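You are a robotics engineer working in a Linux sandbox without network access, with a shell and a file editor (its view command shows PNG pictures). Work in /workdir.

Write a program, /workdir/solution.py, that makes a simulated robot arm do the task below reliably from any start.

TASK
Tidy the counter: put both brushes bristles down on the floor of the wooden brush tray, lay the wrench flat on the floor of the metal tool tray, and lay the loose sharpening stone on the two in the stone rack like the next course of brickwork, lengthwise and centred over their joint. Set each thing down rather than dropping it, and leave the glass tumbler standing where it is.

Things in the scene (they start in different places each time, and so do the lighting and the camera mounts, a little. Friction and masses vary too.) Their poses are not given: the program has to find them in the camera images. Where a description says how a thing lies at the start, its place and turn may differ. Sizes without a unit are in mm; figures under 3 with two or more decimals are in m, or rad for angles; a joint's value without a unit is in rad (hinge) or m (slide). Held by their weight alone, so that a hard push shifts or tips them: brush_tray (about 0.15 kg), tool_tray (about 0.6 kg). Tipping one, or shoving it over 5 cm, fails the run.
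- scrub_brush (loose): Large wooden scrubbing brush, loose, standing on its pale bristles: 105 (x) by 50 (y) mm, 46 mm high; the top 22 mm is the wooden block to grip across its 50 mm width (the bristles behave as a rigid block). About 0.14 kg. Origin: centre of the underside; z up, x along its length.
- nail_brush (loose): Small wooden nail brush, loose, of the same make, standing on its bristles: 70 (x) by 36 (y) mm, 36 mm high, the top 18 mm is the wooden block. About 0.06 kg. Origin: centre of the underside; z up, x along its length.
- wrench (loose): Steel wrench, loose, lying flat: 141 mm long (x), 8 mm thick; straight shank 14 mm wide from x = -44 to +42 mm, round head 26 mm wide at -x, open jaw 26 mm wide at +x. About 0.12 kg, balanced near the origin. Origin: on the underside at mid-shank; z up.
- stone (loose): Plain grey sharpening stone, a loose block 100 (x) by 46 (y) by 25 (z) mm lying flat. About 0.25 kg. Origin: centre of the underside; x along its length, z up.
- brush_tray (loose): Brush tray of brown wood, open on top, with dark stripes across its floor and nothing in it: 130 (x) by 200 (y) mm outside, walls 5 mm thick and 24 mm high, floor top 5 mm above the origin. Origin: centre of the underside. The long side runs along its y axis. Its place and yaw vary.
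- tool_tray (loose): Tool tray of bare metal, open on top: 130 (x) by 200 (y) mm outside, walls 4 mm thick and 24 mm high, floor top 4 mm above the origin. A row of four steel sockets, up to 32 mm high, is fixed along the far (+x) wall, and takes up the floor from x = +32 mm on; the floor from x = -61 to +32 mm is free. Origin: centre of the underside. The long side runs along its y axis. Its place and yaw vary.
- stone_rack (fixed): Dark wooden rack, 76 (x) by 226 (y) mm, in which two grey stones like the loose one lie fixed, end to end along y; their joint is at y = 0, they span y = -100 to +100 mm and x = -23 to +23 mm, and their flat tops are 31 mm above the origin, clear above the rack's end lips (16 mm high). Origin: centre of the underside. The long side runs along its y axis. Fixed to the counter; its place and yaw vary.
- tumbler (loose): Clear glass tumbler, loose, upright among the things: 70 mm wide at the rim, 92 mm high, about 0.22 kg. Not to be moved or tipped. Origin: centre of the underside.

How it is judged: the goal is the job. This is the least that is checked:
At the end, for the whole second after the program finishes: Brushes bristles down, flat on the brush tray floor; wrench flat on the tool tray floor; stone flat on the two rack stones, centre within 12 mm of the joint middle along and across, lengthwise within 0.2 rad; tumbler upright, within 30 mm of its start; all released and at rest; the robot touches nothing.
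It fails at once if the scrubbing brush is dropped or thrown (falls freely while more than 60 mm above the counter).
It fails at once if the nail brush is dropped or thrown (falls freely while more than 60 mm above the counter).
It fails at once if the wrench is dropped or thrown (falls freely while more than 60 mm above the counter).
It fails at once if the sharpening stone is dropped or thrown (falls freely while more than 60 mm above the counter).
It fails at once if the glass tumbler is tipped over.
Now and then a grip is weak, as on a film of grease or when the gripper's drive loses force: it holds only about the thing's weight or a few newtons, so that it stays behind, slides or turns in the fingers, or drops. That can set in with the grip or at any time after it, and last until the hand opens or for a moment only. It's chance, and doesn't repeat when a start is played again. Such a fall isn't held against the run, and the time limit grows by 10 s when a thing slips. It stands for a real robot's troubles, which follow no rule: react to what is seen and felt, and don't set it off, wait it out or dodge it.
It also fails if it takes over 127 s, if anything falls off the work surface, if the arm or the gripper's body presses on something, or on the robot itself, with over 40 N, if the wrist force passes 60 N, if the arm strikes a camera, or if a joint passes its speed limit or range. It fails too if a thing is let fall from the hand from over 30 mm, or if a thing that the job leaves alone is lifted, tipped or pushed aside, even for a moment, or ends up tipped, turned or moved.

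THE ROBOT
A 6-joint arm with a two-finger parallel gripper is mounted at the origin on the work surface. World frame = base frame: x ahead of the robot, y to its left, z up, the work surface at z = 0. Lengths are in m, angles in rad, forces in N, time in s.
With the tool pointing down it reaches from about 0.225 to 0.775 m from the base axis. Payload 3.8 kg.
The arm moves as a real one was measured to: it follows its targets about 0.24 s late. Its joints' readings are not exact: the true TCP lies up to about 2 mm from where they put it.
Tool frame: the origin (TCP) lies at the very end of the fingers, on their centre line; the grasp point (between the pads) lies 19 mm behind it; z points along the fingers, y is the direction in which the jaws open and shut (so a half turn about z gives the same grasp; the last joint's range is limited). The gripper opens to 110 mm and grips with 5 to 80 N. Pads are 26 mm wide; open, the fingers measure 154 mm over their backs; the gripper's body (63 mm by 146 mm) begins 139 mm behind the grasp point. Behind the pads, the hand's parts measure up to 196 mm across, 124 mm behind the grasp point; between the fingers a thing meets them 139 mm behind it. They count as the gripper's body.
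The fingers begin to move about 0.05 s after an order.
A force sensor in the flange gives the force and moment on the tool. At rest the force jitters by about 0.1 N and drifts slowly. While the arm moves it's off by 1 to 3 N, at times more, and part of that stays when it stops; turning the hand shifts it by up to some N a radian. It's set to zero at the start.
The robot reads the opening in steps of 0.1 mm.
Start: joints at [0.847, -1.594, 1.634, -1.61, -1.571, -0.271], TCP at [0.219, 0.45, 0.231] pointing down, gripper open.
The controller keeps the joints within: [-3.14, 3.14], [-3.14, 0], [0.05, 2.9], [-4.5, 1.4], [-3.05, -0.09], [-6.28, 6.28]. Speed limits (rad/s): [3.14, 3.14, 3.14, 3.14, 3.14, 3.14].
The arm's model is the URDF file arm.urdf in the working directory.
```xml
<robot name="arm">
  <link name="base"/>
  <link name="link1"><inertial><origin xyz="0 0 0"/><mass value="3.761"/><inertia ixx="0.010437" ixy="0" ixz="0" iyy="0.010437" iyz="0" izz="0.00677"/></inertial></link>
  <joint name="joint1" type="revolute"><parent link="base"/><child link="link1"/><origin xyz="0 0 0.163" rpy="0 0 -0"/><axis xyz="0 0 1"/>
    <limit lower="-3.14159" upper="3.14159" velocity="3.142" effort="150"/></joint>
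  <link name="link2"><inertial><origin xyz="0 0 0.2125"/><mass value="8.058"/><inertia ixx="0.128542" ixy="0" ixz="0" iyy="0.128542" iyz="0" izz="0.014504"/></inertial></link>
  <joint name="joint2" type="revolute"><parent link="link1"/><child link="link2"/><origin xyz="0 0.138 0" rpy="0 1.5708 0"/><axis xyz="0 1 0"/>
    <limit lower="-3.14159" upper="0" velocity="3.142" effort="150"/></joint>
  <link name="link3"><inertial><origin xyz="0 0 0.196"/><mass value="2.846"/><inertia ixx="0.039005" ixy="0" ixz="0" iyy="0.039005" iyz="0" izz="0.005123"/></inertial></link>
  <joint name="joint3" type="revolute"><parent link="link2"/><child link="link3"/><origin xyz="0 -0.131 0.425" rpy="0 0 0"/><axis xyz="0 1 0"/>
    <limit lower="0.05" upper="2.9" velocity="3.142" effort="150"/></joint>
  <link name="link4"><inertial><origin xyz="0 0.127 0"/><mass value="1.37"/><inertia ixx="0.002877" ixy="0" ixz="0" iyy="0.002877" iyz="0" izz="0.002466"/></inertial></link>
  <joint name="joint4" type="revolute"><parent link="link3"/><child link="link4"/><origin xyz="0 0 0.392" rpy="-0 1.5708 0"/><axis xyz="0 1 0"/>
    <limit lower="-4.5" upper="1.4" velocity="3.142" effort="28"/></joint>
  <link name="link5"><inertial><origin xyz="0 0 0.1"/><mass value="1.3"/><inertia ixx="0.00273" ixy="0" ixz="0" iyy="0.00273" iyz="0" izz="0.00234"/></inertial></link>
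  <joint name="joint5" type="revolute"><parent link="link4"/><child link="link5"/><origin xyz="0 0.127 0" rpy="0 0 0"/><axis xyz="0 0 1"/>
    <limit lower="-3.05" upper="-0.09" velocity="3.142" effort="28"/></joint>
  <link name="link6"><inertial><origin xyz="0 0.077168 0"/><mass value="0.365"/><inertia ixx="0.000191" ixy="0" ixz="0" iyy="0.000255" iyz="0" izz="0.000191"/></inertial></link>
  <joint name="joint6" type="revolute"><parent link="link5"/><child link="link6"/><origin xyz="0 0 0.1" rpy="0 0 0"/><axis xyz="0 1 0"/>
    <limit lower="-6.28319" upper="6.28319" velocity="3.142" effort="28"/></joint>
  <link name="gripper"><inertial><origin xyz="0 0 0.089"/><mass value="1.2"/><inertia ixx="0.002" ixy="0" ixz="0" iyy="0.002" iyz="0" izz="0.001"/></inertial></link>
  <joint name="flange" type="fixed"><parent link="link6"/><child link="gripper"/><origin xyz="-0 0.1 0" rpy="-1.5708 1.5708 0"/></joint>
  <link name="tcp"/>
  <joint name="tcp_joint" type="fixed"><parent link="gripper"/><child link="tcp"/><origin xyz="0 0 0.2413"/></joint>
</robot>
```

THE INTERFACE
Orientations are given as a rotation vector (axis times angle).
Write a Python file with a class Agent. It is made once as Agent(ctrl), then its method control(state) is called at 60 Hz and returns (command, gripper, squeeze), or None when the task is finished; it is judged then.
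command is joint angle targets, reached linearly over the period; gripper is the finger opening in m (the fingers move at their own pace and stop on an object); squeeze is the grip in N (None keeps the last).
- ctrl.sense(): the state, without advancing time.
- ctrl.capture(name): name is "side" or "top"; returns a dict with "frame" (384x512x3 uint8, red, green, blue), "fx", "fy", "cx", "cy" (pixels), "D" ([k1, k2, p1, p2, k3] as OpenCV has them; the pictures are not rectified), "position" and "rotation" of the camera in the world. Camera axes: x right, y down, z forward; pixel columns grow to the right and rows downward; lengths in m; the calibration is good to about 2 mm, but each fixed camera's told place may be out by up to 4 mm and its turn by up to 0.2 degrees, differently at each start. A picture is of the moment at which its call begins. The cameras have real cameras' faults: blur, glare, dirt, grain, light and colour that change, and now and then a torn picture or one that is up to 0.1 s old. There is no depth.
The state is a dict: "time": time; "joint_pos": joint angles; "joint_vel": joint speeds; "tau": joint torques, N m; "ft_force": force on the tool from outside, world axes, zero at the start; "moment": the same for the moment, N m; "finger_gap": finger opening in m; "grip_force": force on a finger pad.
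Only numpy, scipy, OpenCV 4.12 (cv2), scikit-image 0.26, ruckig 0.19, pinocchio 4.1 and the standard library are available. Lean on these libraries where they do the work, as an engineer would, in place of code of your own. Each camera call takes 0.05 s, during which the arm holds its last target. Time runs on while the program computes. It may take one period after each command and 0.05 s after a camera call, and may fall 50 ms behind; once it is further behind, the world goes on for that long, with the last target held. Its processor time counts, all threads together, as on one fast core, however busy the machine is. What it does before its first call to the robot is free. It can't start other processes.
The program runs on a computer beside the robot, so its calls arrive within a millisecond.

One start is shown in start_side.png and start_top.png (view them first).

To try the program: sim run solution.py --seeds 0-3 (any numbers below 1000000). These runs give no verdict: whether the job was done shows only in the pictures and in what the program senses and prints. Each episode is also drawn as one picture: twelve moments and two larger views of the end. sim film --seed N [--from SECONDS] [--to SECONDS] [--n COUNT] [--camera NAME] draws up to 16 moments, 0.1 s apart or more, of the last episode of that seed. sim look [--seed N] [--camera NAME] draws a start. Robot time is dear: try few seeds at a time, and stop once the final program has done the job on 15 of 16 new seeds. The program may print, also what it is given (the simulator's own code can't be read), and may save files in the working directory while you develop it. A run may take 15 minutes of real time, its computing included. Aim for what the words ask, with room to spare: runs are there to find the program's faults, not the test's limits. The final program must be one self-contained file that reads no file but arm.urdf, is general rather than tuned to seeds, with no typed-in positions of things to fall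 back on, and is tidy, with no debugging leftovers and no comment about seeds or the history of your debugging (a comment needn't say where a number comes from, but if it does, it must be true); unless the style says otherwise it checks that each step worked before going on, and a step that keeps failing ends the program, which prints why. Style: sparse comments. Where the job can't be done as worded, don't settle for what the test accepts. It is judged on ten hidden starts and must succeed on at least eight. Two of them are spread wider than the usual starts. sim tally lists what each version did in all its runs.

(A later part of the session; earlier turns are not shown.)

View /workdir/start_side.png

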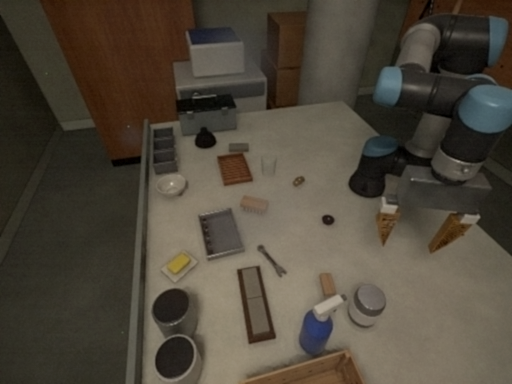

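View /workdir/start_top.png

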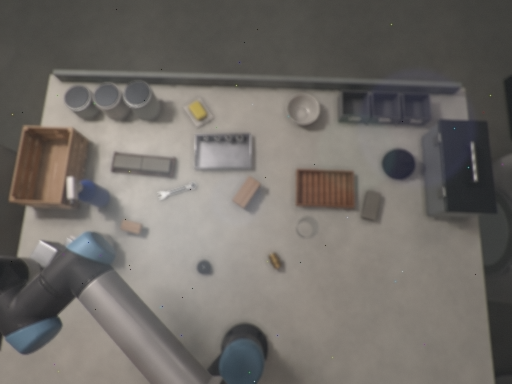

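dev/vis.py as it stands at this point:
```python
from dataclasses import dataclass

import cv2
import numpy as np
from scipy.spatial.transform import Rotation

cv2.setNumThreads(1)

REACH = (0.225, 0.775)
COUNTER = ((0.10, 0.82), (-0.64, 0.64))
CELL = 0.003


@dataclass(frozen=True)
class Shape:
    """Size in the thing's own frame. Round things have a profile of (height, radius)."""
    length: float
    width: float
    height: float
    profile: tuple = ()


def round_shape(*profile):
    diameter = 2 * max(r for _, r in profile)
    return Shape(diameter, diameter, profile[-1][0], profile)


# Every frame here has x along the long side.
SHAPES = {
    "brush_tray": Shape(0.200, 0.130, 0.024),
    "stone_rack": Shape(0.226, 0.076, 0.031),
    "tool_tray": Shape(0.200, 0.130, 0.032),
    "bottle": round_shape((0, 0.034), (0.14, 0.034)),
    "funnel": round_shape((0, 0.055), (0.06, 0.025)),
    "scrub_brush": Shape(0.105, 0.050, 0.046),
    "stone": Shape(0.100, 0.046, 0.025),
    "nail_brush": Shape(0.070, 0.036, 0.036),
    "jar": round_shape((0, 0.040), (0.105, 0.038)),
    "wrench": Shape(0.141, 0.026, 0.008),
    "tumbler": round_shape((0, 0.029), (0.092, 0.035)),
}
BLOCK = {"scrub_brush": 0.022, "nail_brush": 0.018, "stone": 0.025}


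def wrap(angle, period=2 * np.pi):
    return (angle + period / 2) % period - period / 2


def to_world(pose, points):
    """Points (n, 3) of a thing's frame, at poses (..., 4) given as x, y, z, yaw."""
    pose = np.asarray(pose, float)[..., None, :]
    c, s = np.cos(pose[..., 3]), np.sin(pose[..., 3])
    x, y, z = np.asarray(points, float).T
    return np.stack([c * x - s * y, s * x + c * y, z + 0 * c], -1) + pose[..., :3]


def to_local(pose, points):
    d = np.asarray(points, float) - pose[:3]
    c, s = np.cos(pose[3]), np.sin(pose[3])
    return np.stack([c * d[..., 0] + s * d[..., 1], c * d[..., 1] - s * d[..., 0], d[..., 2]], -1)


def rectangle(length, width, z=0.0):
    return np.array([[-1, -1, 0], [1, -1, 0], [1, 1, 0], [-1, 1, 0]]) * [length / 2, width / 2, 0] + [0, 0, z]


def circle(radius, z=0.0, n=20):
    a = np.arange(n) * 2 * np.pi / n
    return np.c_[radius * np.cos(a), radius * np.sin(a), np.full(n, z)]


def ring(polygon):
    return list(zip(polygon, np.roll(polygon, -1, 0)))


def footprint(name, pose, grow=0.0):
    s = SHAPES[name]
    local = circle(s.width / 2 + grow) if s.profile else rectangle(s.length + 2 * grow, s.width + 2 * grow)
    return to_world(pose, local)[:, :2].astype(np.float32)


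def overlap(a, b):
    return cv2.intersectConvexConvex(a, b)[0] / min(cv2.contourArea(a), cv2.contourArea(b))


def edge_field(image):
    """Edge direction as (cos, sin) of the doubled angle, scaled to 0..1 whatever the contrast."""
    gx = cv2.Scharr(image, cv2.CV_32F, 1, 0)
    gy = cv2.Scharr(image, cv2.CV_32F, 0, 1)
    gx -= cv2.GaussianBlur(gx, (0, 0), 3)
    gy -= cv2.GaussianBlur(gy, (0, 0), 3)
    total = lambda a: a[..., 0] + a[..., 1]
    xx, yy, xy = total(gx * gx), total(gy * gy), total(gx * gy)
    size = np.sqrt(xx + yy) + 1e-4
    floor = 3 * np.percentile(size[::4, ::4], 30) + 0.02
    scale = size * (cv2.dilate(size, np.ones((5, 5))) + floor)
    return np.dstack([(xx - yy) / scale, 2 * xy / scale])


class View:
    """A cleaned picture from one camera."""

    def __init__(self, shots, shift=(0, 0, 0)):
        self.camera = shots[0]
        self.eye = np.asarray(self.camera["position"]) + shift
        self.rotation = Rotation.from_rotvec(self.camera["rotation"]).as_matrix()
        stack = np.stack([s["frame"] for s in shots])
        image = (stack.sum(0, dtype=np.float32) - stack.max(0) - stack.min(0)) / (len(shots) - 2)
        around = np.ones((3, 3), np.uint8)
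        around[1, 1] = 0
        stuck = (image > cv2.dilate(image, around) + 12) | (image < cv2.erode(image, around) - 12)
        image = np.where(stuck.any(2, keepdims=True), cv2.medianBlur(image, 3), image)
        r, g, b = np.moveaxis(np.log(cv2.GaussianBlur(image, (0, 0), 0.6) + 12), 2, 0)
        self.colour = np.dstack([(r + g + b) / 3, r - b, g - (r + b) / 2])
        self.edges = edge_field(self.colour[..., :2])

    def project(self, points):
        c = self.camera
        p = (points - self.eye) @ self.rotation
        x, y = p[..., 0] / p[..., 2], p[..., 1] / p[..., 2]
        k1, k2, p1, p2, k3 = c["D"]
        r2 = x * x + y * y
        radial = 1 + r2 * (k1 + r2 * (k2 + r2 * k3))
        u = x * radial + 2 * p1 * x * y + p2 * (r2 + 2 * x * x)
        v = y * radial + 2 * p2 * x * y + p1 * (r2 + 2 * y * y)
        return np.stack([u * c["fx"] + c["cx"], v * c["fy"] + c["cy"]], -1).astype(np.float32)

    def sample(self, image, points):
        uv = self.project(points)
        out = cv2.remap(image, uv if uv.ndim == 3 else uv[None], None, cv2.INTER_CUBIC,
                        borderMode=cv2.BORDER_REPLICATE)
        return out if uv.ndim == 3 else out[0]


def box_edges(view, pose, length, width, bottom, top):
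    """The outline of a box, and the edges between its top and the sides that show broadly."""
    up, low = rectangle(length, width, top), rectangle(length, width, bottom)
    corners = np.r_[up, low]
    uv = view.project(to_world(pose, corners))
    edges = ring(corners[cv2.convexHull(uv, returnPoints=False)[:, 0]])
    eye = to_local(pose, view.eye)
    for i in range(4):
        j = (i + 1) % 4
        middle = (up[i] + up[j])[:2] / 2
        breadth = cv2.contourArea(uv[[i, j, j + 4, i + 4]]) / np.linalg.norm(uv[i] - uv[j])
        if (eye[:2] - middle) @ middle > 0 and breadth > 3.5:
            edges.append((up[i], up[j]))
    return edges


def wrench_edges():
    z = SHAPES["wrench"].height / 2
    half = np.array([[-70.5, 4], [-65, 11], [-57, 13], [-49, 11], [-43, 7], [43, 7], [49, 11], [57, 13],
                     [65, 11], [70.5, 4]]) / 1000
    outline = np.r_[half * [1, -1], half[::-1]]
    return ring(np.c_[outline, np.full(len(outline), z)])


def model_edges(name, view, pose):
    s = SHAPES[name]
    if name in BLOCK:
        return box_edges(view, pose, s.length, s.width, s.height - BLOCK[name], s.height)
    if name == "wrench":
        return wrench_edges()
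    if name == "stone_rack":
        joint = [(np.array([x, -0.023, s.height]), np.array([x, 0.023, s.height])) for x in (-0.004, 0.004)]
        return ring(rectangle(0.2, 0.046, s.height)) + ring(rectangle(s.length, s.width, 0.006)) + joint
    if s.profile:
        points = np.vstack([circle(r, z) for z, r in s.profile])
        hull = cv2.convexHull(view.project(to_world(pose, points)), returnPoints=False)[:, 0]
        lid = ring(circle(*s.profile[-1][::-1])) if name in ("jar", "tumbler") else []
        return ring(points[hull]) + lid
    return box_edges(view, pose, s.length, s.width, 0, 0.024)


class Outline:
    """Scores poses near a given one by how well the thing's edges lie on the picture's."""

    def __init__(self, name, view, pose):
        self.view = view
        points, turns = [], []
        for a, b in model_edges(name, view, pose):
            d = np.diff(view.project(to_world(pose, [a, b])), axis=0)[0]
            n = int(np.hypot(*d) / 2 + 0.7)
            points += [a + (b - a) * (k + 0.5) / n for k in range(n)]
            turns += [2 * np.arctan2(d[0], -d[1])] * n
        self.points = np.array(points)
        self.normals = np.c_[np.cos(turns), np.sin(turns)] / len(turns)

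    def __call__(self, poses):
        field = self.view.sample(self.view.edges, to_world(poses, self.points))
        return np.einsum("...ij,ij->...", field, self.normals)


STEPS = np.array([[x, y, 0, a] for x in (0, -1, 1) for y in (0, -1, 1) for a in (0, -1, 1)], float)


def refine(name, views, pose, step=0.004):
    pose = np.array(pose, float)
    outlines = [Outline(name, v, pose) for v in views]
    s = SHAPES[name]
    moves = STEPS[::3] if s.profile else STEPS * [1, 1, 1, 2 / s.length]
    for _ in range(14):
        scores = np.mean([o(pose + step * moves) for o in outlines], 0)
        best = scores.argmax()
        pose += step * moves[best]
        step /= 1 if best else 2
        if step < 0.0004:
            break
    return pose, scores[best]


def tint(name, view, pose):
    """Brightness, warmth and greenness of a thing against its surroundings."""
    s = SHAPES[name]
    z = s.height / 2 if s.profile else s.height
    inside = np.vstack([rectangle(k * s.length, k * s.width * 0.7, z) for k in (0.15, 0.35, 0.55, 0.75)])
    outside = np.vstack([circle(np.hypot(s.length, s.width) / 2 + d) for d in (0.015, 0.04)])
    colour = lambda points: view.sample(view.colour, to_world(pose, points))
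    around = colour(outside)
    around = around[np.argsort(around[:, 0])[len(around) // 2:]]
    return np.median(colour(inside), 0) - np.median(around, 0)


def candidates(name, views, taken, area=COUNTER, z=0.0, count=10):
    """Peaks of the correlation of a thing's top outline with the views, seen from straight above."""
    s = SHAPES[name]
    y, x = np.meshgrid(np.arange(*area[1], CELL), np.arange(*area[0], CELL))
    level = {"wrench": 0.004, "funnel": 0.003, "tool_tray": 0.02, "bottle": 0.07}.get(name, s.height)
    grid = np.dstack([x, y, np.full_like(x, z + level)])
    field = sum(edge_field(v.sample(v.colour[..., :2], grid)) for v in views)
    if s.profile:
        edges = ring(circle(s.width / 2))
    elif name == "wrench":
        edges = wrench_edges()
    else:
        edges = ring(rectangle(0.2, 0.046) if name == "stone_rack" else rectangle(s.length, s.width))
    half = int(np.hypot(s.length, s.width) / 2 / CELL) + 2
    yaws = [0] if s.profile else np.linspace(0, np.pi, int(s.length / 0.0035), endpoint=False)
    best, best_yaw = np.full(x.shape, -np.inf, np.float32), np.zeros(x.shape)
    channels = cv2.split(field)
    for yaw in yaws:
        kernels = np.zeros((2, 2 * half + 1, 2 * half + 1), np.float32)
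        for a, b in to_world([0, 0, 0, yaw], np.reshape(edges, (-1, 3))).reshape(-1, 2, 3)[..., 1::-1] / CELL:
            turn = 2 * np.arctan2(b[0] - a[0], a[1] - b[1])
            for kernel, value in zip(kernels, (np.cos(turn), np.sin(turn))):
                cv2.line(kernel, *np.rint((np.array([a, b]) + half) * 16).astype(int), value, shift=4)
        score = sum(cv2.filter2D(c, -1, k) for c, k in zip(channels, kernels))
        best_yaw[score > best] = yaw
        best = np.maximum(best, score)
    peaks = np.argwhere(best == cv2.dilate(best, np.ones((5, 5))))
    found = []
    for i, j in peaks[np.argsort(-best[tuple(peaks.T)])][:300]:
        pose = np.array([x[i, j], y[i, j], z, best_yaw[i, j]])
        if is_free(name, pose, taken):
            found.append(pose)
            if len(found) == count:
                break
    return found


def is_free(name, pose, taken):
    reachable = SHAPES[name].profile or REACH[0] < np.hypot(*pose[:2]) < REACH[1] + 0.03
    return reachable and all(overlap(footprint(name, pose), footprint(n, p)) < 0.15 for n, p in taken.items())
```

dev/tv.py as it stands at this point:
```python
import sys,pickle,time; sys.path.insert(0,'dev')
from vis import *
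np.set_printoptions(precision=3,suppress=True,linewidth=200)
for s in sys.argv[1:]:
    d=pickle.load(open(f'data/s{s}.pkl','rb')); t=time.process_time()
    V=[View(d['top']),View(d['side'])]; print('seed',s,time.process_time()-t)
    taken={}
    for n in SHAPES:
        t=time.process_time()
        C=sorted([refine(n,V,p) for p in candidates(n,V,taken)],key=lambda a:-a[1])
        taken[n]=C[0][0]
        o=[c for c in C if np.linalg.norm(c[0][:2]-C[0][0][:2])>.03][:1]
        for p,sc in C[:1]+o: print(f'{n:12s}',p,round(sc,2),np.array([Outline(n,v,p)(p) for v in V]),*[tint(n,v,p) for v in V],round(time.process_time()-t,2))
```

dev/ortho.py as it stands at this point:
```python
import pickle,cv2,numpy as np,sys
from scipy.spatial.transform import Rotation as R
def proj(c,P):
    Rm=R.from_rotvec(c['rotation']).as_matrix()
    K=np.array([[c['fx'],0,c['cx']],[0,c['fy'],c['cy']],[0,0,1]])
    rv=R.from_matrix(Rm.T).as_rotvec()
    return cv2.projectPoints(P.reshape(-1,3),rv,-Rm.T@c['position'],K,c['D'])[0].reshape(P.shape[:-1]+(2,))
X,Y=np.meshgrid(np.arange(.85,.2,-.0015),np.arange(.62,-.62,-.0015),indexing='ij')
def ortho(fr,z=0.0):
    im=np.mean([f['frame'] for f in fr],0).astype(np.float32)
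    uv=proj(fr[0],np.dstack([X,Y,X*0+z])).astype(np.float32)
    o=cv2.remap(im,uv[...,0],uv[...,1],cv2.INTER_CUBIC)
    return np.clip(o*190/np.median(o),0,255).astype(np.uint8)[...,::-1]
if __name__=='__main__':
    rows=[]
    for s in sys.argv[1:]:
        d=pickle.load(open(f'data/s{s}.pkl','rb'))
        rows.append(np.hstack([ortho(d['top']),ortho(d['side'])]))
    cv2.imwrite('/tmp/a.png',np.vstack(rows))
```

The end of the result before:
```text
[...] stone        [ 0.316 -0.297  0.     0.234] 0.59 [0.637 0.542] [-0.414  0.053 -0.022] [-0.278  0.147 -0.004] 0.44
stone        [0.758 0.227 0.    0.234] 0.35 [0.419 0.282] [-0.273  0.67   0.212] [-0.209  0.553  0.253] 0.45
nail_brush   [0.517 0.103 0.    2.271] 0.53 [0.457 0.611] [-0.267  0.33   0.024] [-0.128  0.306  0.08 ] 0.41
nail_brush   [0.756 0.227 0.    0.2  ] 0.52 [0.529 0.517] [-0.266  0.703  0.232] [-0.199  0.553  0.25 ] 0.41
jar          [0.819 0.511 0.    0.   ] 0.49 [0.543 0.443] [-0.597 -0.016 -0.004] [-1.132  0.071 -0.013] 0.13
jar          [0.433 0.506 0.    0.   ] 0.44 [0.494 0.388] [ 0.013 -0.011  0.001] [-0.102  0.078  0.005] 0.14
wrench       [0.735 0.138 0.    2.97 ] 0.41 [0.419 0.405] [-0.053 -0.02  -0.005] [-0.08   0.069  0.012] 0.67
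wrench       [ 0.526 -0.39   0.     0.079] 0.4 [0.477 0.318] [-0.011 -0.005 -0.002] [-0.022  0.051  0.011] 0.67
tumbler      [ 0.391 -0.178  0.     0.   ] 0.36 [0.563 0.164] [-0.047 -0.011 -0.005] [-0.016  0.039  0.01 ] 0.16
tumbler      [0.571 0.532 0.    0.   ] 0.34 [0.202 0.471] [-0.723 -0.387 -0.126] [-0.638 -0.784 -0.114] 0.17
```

```bash
cd /workdir; python - <<'E'
s=open('dev/vis.py').read()
s=s.replace("from scipy.spatial","from scipy import fft, ndimage\nfrom scipy.spatial")
s=s.replace("CELL = 0.003","CELL = 0.004").replace("((0.10, 0.82), (-0.64, 0.64))","((0.10, 0.86), (-0.64, 0.64))")
s=s.replace('''        self.edges = edge_field(self.colour[..., :2])
''','''        self.edges = edge_field(self.colour[..., :2])
        self.table = ndimage.median_filter(self.sample(self.colour, grid(COUNTER, 0, TABLE_CELL)), (17, 17, 1))
''')
s=s.replace("CELL = 0.004","CELL = 0.004\nTABLE_CELL = 0.02")
s=s.replace('''def edge_field(''','''def grid(area, z, cell):
    y, x = np.meshgrid(np.arange(*area[1], cell), np.arange(*area[0], cell))
    return np.dstack([x, y, np.full_like(x, z)])


def edge_field(''')
s=s.replace('''        return out if uv.ndim == 3 else out[0]
''','''        return out if uv.ndim == 3 else out[0]

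    def tint(self, points):
        """Brightness, warmth and greenness against the bare counter, at points (rows, columns, 3)."""
        cells = ((points[..., 1::-1] - [COUNTER[1][0], COUNTER[0][0]]) / TABLE_CELL).astype(np.float32)
        table = cv2.remap(self.table, cells, None, cv2.INTER_LINEAR, borderMode=cv2.BORDER_REPLICATE)
        return self.sample(self.colour, points) - table

    def explain(self, name, pose):
        """Remove the edges of a thing that has been found, so that nothing else is fitted to them."""
        s = SHAPES[name]
        local = np.vstack([circle(r, z) for z, r in s.profile] or [rectangle(s.length, s.width, z) for z in (0, s.height)])
        hull = np.rint(cv2.convexHull(self.project(to_world(pose, local)))).astype(np.int32)
        cv2.fillConvexPoly(self.edges, hull, (0, 0))
        cv2.polylines(self.edges, [hull], True, (0, 0), 2)
''')
a=s.index('def tint(name'); 
s=s[:a]+'''def ramp(value, low, high):
    return np.clip((value - low) / (high - low), 0, 1)


def likeness(name, tint):
    """How well colours suit a thing's material, from 0 to 1."""
    bright, warm, green = np.moveaxis(tint, -1, 0)
    neutral = ramp(np.abs(warm), 0.3, 0.18)
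    if name in ("brush_tray", "scrub_brush", "nail_brush"):
        return ramp(warm, 0.06, 0.22) * ramp(green - 0.3 * warm, 0.05, 0)
    if name in ("stone", "stone_rack"):
        return ramp(-bright, 0.05, 0.2) * ramp(-bright, 1.2, 0.9) * neutral
    if name == "bottle":
        return ramp(-warm, 0.15, 0.4)
    if name == "funnel":
        return ramp(-bright, 0.4, 0.9)
    if name == "tumbler":
        return ramp(np.abs(bright), 0.35, 0.2) * neutral
    return neutral


def top_outline(name):
    """The level that a thing is searched at, and its outline there."""
    s = SHAPES[name]
    level = {"wrench": 0.004, "funnel": 0.003, "tool_tray": 0.02, "bottle": 0.07}.get(name, s.height)
    if s.profile:
        return level, circle(s.width / 2, level)
    if name == "wrench":
        return level, np.array([a for a, _ in wrench_edges()])
    return level, rectangle(*((0.2, 0.046) if name == "stone_rack" else (s.length, s.width)), level)


def colour_match(name, views, pose):
    level, outline = top_outline(name)
    outline = np.r_[outline, (outline + np.roll(outline, 1, 0)) / 2]
    inside = to_world(pose, np.vstack([outline * [k, min(k, 0.6), 1] for k in (0.2, 0.45, 0.7, 0.85)]))
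    match = [likeness(name, v.tint(inside[None])).mean() for v in views]
    return 0.7 * max(match) + 0.3 * min(match)


def candidates(name, views, taken, area=COUNTER, z=0.0, count=8):
    """Peaks of the correlation of a thing's outline and colour with the views, seen from straight above."""
    s = SHAPES[name]
    level, outline = top_outline(name)
    points = grid(area, z + level, CELL)
    size = points.shape[:2]
    field = np.mean([edge_field(v.sample(v.colour[..., :2], points)) * v.sample(v.unexplained, points)[..., None]
                     for v in views], 0)
    colour = np.mean([likeness(name, v.tint(points)) for v in views], 0)
    spectra = fft.rfft2(np.stack([field[..., 0], field[..., 1], colour]))
    rim = np.vstack([np.linspace(a, b, int(np.linalg.norm(b - a) / 0.001) + 1, endpoint=False) for a, b in ring(outline)])
    along = np.roll(rim, -1, 0) - rim
    heading = np.arctan2(along[:, 1], along[:, 0])
    core = np.vstack([rim * k for k in (0.3, 0.55, 0.75)])
    yaws = np.linspace(0, np.pi, 1 if s.profile else int(s.length / 0.004), endpoint=False)
    scores = []
    for yaw in yaws:
        kernels = np.zeros((3, *size), np.float32)
        cells = lambda p: tuple((np.rint(-to_world([0, 0, 0, yaw], p)[:, :2] / CELL).astype(int) % size).T)
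        np.add.at(kernels[0], cells(rim), np.cos(2 * (heading + yaw)) / len(rim))
        np.add.at(kernels[1], cells(rim), -np.sin(2 * (heading + yaw)) / len(rim))
        np.add.at(kernels[2], cells(core), COLOUR_WEIGHT / len(core))
        scores.append(fft.irfft2((fft.rfft2(kernels) * spectra).sum(0), size))
    scores = np.array(scores)
    best = scores.max(0)
    peaks = np.argwhere(best == cv2.dilate(best, np.ones((3, 3))))
    found = []
    for i, j in peaks[np.argsort(-best[tuple(peaks.T)])][:200]:
        pose = np.array([*points[i, j, :2], z, yaws[scores[:, i, j].argmax()]])
        if is_free(name, pose, taken):
            found.append(pose)
            if len(found) == count:
                break
    return found


def is_free(name, pose, taken):
    reach = np.hypot(*pose[:2])
    if not REACH[0] < reach < (0.95 if name in ("bottle", "funnel") else REACH[1] + 0.02):
        return False
    mine = footprint(name, pose)
    return all(overlap(mine, footprint(n, p)) < 0.15 for n, p in taken.items())


def search(name, views, taken, **where):
    """Fitted (score, pose) pairs for a thing, the best first."""
    fits = [refine(name, views, pose) for pose in candidates(name, views, taken, **where)]
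    fits = [(edges + COLOUR_WEIGHT * (colour_match(name, views, pose) - 1), pose) for pose, edges in fits]
    return sorted(fits, key=lambda fit: -fit[0])
'''
s=s.replace("TABLE_CELL = 0.02","TABLE_CELL = 0.02\nCOLOUR_WEIGHT = 0.4")
s=s.replace('''        cv2.fillConvexPoly(self.edges, hull, (0, 0))
        cv2.polylines(self.edges, [hull], True, (0, 0), 2)
''','''        cv2.fillConvexPoly(self.unexplained, hull, 0)
        cv2.polylines(self.unexplained, [hull], True, 0, 2)
        self.edges *= self.unexplained[..., None]
''').replace("        self.table =","        self.unexplained = np.ones(image.shape[:2], np.float32)\n        self.table =")
s=s.replace('''    return box_edges(view, pose, s.length, s.width, 0, 0.024)
''','''    edges = box_edges(view, pose, s.length, s.width, 0, 0.024)
    if name == "tool_tray":
        y = 0.032 * socket_side(pose)
        edges.append((np.array([-0.09, y, 0.008]), np.array([0.09, y, 0.008])))
    return edges


def socket_side(pose):
    """Which way along the tool tray's short axis its far wall lies."""
    return np.sign(-to_local(pose, np.zeros(3))[1])
''')
open('dev/vis.py','w').write(s)
E
cat > dev/tv.py <<'E'
import sys,pickle,time; sys.path.insert(0,'dev')
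from vis import *
from multiprocessing import Pool
np.set_printoptions(precision=3,suppress=True,linewidth=200)
def draw(V,poses,rows=None):
    ims=[]
    for v,(x0,y0,x1,y1) in zip(V,[(60,100,430,290),(170,120,400,384)]):
        im=np.mean([f['frame'] for f in v.shots],0)[y0:y1,x0:x1,::-1]; k=2.6 if x0==60 else 1.87
        im=cv2.resize(np.clip(im*190/np.median(im),0,255).astype(np.uint8),None,fx=k,fy=k,interpolation=cv2.INTER_CUBIC)
        for n,p in poses.items():
            for uv in v.project(to_world(p,Outline(n,v,p).points)):
                u=((uv-[x0,y0]+.5)*k-.5).round().astype(int); cv2.circle(im,tuple(map(int,u)),1,(0,0,255) if n!='stone' else (0,200,0),-1)
        ims.append(im[:490])
    return np.hstack(ims)
def run(s):
    d=pickle.load(open(f'data/s{s}.pkl','rb')); t=time.process_time()
    V=[View(d['top']),View(d['side'])]
    V[0].shots=d['top'];V[1].shots=d['side']
    taken={};txt=f'{s:>3}';per={}
    for n in SHAPES:
        C=search(n,V,taken); sc,p=C[0]
        taken[n]=p
        o=[c[0] for c in C if np.linalg.norm(c[1][:2]-p[:2])>.02]+[0]
        txt+=f' {n[:7]} {sc:.2f}/{o[0]:.2f}'+('!' if sc-o[0]<.06 else ' ')
        per[n]=[refine(n,[v],p,.002)[0] for v in V]
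        if n=='stone_rack':
            off=np.mean([per[k][0]-per[k][1] for k in per],0)[:3]
            V[0].eye-=.3*off;V[1].eye+=.7*off; per0=dict(per)
        for v in V: v.explain(n,p)
    txt+=f' t={time.process_time()-t:.1f} {off[:2]*1000}'
    cv2.imwrite(f'/tmp/o{s}.png',draw(V,taken))
    return txt,taken,per,off
if __name__=='__main__':
    R=Pool(4).map(run,sys.argv[1:])
    for r in R: print(r[0])
    for n in SHAPES:
        D=np.array([r[2][n][0]-r[2][n][1] for r in R])[:,[0,1,3]]*1000
        print(n,np.median(D,0).round(1),D.std(0).round(1))
    pickle.dump(R,open('/tmp/R.pkl','wb'))
E
export OMP_NUM_THREADS=1; python dev/tv.py $(seq 0 35)
```

```text
  0 brush_t 0.51/0.48! stone_r 0.53/0.36  tool_tr 0.38/0.33! bottle 0.41/0.01  funnel 0.52/0.13  scrub_b 0.57/0.25  stone 0.48/0.19  nail_br 0.51/0.29  jar 0.41/0.26  wrench 0.44/0.32  tumbler 0.37/0.22  t=1.7 [ 2.5 -6. ]
  1 brush_t 0.58/0.46  stone_r 0.52/0.33  tool_tr 0.39/0.31  bottle 0.37/-0.18  funnel 0.63/0.32  scrub_b 0.49/0.17  stone 0.62/0.28  nail_br 0.50/0.22  jar 0.40/0.27  wrench 0.62/0.34  tumbler 0.33/0.18  t=1.9 [-4.5  3.5]
  2 brush_t 0.51/0.38  stone_r 0.54/0.00  tool_tr 0.42/0.20  bottle 0.45/-0.03  funnel 0.69/0.21  scrub_b 0.50/0.18  stone 0.56/0.32  nail_br 0.55/0.34  jar 0.43/0.26  wrench 0.66/0.29  tumbler 0.43/0.19  t=1.9 [-2.   -9.75]
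  3 brush_t 0.59/0.51  stone_r 0.48/0.05  tool_tr 0.33/0.28! bottle 0.28/-0.04  funnel 0.64/0.30  scrub_b 0.50/0.33  stone 0.51/0.30  nail_br 0.38/0.23  jar 0.47/0.24  wrench 0.54/0.34  tumbler 0.34/0.18  t=1.7 [ 0.5  -4.25]
  4 brush_t 0.44/0.29  stone_r 0.52/0.30  tool_tr 0.31/0.22  bottle 0.38/-0.11  funnel 0.77/0.34  scrub_b 0.56/0.30  stone 0.58/0.16  nail_br 0.52/0.28  jar 0.43/0.24  wrench 0.50/0.49! tumbler 0.29/0.12  t=2.2 [-4.25 -6.75]
  5 brush_t 0.46/0.38  stone_r 0.56/0.18  tool_tr 0.44/0.41! bottle 0.36/-0.09  funnel 0.66/0.29  scrub_b 0.43/0.28  stone 0.60/0.21  nail_br 0.56/0.33  jar 0.41/0.31  wrench 0.46/0.44! tumbler 0.30/0.14  t=2.0 [-3.5 -3.5]
  6 brush_t 0.53/0.41  stone_r 0.52/0.31  tool_tr 0.23/0.15  bottle 0.35/0.07  funnel 0.60/0.18  scrub_b 0.52/0.24  stone 0.57/0.32  nail_br 0.47/0.22  jar 0.38/0.19  wrench 0.50/0.30  tumbler 0.39/0.06  t=1.8 [-1.25 -4.25]
  7 brush_t 0.53/0.40  stone_r 0.53/0.29  tool_tr 0.41/0.32  bottle 0.41/0.09  funnel 0.68/0.26  scrub_b 0.45/0.36  stone 0.49/0.22  nail_br 0.47/0.24  jar 0.47/0.13  wrench 0.68/0.41  tumbler 0.46/0.16  t=1.9 [-5. -2.]
  8 brush_t 0.55/0.41  stone_r 0.56/0.31  tool_tr 0.36/0.00  bottle 0.47/-0.08  funnel 0.67/0.19  scrub_b 0.54/0.27  stone 0.65/0.21  nail_br 0.52/0.24  jar 0.37/0.22  wrench 0.47/0.34  tumbler 0.45/0.15  t=2.4 [0.75 2.  ]
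  9 brush_t 0.49/0.43  stone_r 0.54/0.17  tool_tr 0.38/0.38! bottle 0.39/-0.03  funnel 0.62/0.32  scrub_b 0.45/0.26  stone 0.60/0.16  nail_br 0.45/0.18  jar 0.37/0.25  wrench 0.52/0.31  tumbler 0.32/0.12  t=2.0 [ 0.5  -3.25]
 10 brush_t 0.49/0.35  stone_r 0.57/0.38  tool_tr 0.41/0.35! bottle 0.39/0.12  funnel 0.67/0.02  scrub_b 0.49/0.30  stone 0.51/0.18  nail_br 0.40/0.24  jar 0.42/0.23  wrench 0.56/0.39  tumbler 0.31/0.16  t=1.8 [ 2.25 -1.5 ]
 11 brush_t 0.37/0.24  stone_r 0.40/0.12  tool_tr 0.31/0.21  bottle 0.48/0.11  funnel 0.45/0.18  scrub_b 0.34/0.27  stone 0.57/0.29  nail_br 0.36/0.29  jar 0.44/0.20  wrench 0.36/0.32! tumbler 0.36/0.27  t=2.1 [-9.25 -0.25]
 12 brush_t 0.55/0.43  stone_r 0.51/0.31  tool_tr 0.35/0.22  bottle 0.39/0.31  funnel 0.52/0.21  scrub_b 0.56/0.29  stone 0.58/0.29  nail_br 0.38/0.30  jar 0.42/0.27  wrench 0.36/0.34! tumbler 0.52/0.18  t=2.1 [-4.25 -0.75]
 13 brush_t 0.57/0.37  stone_r 0.59/0.43  tool_tr 0.43/0.43! bottle 0.45/0.03  funnel 0.65/0.29  scrub_b 0.56/0.19  stone 0.64/0.36  nail_br 0.58/0.33  jar 0.40/0.23  wrench 0.52/0.34  tumbler 0.50/0.10  t=2.0 [ 4.   -0.25]
 14 brush_t 0.57/0.37  stone_r 0.52/0.28  tool_tr 0.37/0.31  bottle 0.40/-0.07  funnel 0.63/0.27  scrub_b 0.47/0.26  stone 0.61/0.25  nail_br 0.44/0.23  jar 0.40/0.25  wrench 0.49/0.46! tumbler 0.56/0.19  t=2.1 [-6.    2.75]
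 15 brush_t 0.60/0.46  stone_r 0.53/0.18  tool_tr 0.40/0.22  bottle 0.48/-0.08  funnel 0.47/0.22  scrub_b 0.57/0.30  stone 0.58/0.26  nail_br 0.47/0.25  jar 0.42/0.28  wrench 0.44/0.39! tumbler 0.46/0.19  t=2.0 [ 0.5 -3.5]
 16 brush_t 0.51/0.35  stone_r 0.57/0.41  tool_tr 0.39/0.27  bottle 0.48/0.33  funnel 0.57/-0.06  scrub_b 0.55/0.25  stone 0.45/0.21  nail_br 0.39/0.31  jar 0.43/0.25  wrench 0.31/0.28! tumbler 0.42/0.18  t=1.9 [-5.25  1.  ]
 17 brush_t 0.50/0.23  stone_r 0.50/0.20  tool_tr 0.43/0.31  bottle 0.29/-0.07  funnel 0.57/0.15  scrub_b 0.51/0.26  stone 0.52/0.18  nail_br 0.52/0.31  jar 0.41/0.30  wrench 0.46/0.38  tumbler 0.42/0.11  t=1.9 [-8.    0.75]
 18 brush_t 0.49/0.34  stone_r 0.52/0.00  tool_tr 0.37/0.28  bottle 0.54/0.09  funnel 0.71/-0.04  scrub_b 0.53/0.20  stone 0.57/0.14  nail_br 0.55/0.19  jar 0.38/0.23  wrench 0.56/0.33  tumbler 0.21/0.11  t=2.0 [ 0.25 -7.  ]
 19 brush_t 0.52/0.47! stone_r 0.53/0.29  tool_tr 0.40/0.30  bottle 0.43/0.19  funnel 0.64/0.14  scrub_b 0.48/0.31  stone 0.56/0.33  nail_br 0.50/0.38  jar 0.42/0.24  wrench 0.45/0.38  tumbler 0.41/0.19  t=1.9 [-4.5  5.5]
 20 brush_t 0.45/0.36  stone_r 0.52/0.00  tool_tr 0.39/0.25  bottle 0.41/0.11  funnel 0.74/0.31  scrub_b 0.59/0.27  stone 0.63/0.32  nail_br 0.50/0.32  jar 0.41/0.22  wrench 0.41/0.39! tumbler 0.42/0.08  t=2.2 [-2.75 -2.  ]
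 21 brush_t 0.61/0.51  stone_r 0.54/0.29  tool_tr 0.42/0.32  bottle 0.42/0.05  funnel 0.68/0.04  scrub_b 0.55/0.22  stone 0.57/0.29  nail_br 0.46/0.27  jar 0.39/0.27  wrench 0.46/0.40! tumbler 0.48/0.16  t=2.1 [ 2.75 -0.5 ]
 22 brush_t 0.56/0.40  stone_r 0.52/0.38  tool_tr 0.34/0.29! bottle 0.40/-0.08  funnel 0.70/0.34  scrub_b 0.56/0.18  stone 0.53/0.29  nail_br 0.32/0.19  jar 0.41/0.25  wrench 0.49/0.45! tumbler 0.47/0.20  t=2.2 [ 0.75 -4.75]
 23 brush_t 0.42/0.00  stone_r 0.58/0.25  tool_tr 0.47/0.36  bottle 0.42/-0.10  funnel 0.68/0.31  scrub_b 0.46/0.30  stone 0.40/0.21  nail_br 0.50/0.25  jar 0.45/0.23  wrench 0.52/0.36  tumbler 0.48/0.17  t=1.9 [ 4.25 -4.25]
 24 brush_t 0.53/0.48! stone_r 0.53/0.27  tool_tr 0.44/0.29  bottle 0.43/0.10  funnel 0.49/0.29  scrub_b 0.54/0.23  stone 0.51/0.20  nail_br 0.46/0.20  jar 0.43/0.29  wrench 0.41/0.28  tumbler 0.39/0.18  t=1.9 [-7.25 -2.5 ]
 25 brush_t 0.53/0.37  stone_r 0.57/0.37  tool_tr 0.34/0.27  bottle 0.36/0.06  funnel 0.52/0.18  scrub_b 0.39/0.23  stone 0.55/0.23  nail_br 0.47/0.31  jar 0.38/0.24  wrench 0.50/0.39  tumbler 0.36/0.11  t=2.1 [-4.5  -1.75]
 26 brush_t 0.54/0.43  stone_r 0.53/-0.06  tool_tr 0.42/0.38! bottle 0.37/-0.08  funnel 0.70/0.22  scrub_b 0.62/0.27  stone 0.52/0.22  nail_br 0.50/0.26  jar 0.39/0.23  wrench 0.56/0.32  tumbler 0.36/0.13  t=2.2 [-6.25 -3.  ]
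 27 brush_t 0.50/0.48! stone_r 0.50/0.22  tool_tr 0.36/0.29  bottle 0.38/-0.09  funnel 0.54/-0.00  scrub_b 0.51/0.28  stone 0.55/0.21  nail_br 0.56/0.23  jar 0.41/0.26  wrench 0.53/0.35  tumbler 0.54/0.15  t=2.1 [ 4.75 -6.5 ]
 28 brush_t 0.56/0.41  stone_r 0.62/0.41  tool_tr 0.39/0.28  bottle 0.47/-0.14  funnel 0.54/-0.01  scrub_b 0.52/0.29  stone 0.55/0.28  nail_br 0.43/0.39! jar 0.37/0.25  wrench 0.55/0.39  tumbler 0.39/0.17  t=1.8 [-1.75  0.25]
 29 brush_t 0.58/0.48  stone_r 0.58/0.27  tool_tr 0.43/0.41! bottle 0.43/-0.08  funnel 0.58/-0.05  scrub_b 0.47/0.21  stone 0.53/0.22  nail_br 0.44/0.23  jar 0.54/0.25  wrench 0.60/0.38  tumbler 0.44/0.22  t=1.8 [-0.75 -0.25]
 30 brush_t 0.49/0.36  stone_r 0.49/0.33  tool_tr 0.44/0.35  bottle 0.41/-0.11  funnel 0.52/0.19  scrub_b 0.47/0.24  stone 0.57/0.25  nail_br 0.44/0.25  jar 0.45/0.25  wrench 0.34/0.32! tumbler 0.38/0.16  t=1.5 [-1. -1.]
 31 brush_t 0.50/0.34  stone_r 0.42/0.28  tool_tr 0.29/0.14  bottle 0.38/-0.22  funnel 0.60/-0.16  scrub_b 0.42/0.32  stone 0.38/0.07  nail_br 0.54/0.22  jar 0.31/0.13  wrench 0.42/0.34  tumbler 0.15/0.10! t=1.9 [6.5  0.25]
 32 brush_t 0.61/0.37  stone_r 0.53/0.10  tool_tr 0.40/0.38! bottle 0.31/-0.09  funnel 0.65/0.31  scrub_b 0.60/0.20  stone 0.66/0.34  nail_br 0.60/0.18  jar 0.41/0.26  wrench 0.40/0.34  tumbler 0.51/0.18  t=1.9 [-3.25  1.5 ]
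 33 brush_t 0.61/0.42  stone_r 0.57/0.40  tool_tr 0.37/0.29  bottle 0.41/0.00  funnel 0.69/0.18  scrub_b 0.54/0.19  stone 0.45/0.20  nail_br 0.49/0.16  jar 0.38/0.22  wrench 0.58/0.38  tumbler 0.31/0.15  t=2.2 [ 1.5  -3.25]
 34 brush_t 0.55/0.36  stone_r 0.55/0.38  tool_tr 0.42/0.28  bottle 0.40/-0.05  funnel 0.56/0.14  scrub_b 0.52/0.26  stone 0.58/0.27  nail_br 0.39/0.28  jar 0.35/0.26  wrench 0.42/0.37! tumbler 0.51/0.12  t=2.0 [-2.   -0.25]
 35 brush_t 0.55/0.39  stone_r 0.57/0.38  tool_tr 0.41/0.37! bottle 0.40/0.14  funnel 0.64/0.23  scrub_b 0.55/0.19  stone 0.63/0.22  nail_br 0.53/0.23  jar 0.43/0.22  wrench 0.62/0.45  tumbler 0.38/0.18  t=1.9 [-0.5 -5. ]
brush_tray [-3.2 -3.   2.5] [ 4.6  4.2 18.8]
stone_rack [-1. -2.  0.] [ 4.   3.5 10.5]
tool_tray [ 1.2 -0.5  2.5] [ 3.4  3.5 25.4]
bottle [ 1.  -0.8  0. ] [2.8 3.9 0. ]
funnel [4.  6.5 0. ] [3.3 5.  0. ]
scrub_brush [-0.5 -1.   0. ] [ 2.8  3.1 47.4]
stone [  0.8   0.5 -10. ] [ 2.8  3.2 29.4]
nail_brush [ 0.  -1.8 -7.1] [ 3.1  3.8 85.6]
jar [1.5 1.8 0. ] [3.1 4.8 0. ]
wrench [ 0.5  1.2 -0. ] [ 2.6  3.2 59. ]
tumbler [0.3 1.5 0. ] [3.3 4.7 0. ]
```

```bash
cd /workdir; cat > dev/mont.py <<'E'
import cv2,sys,numpy as np
k=float(sys.argv[1]); I=[cv2.resize(cv2.imread(f'/tmp/o{s}.png'),None,fx=k,fy=k,interpolation=cv2.INTER_AREA) for s in sys.argv[2:]]
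for i,s in zip(I,sys.argv[2:]): cv2.putText(i,s,(5,25),0,.8,(0,255,255),2)
if k<1:
    I+= [I[0]*0]*(len(I)%2); I=[np.hstack(I[i:i+2]) for i in range(0,len(I),2)]
cv2.imwrite('/tmp/a.png',np.vstack(I))
E
python dev/mont.py .7 4 5 11 12 14 16 20 30 31 28 9 13;cp /tmp/a.png /tmp/b.png; python dev/mont.py 1 0 27 22
```

View /tmp/b.png

View /tmp/a.png

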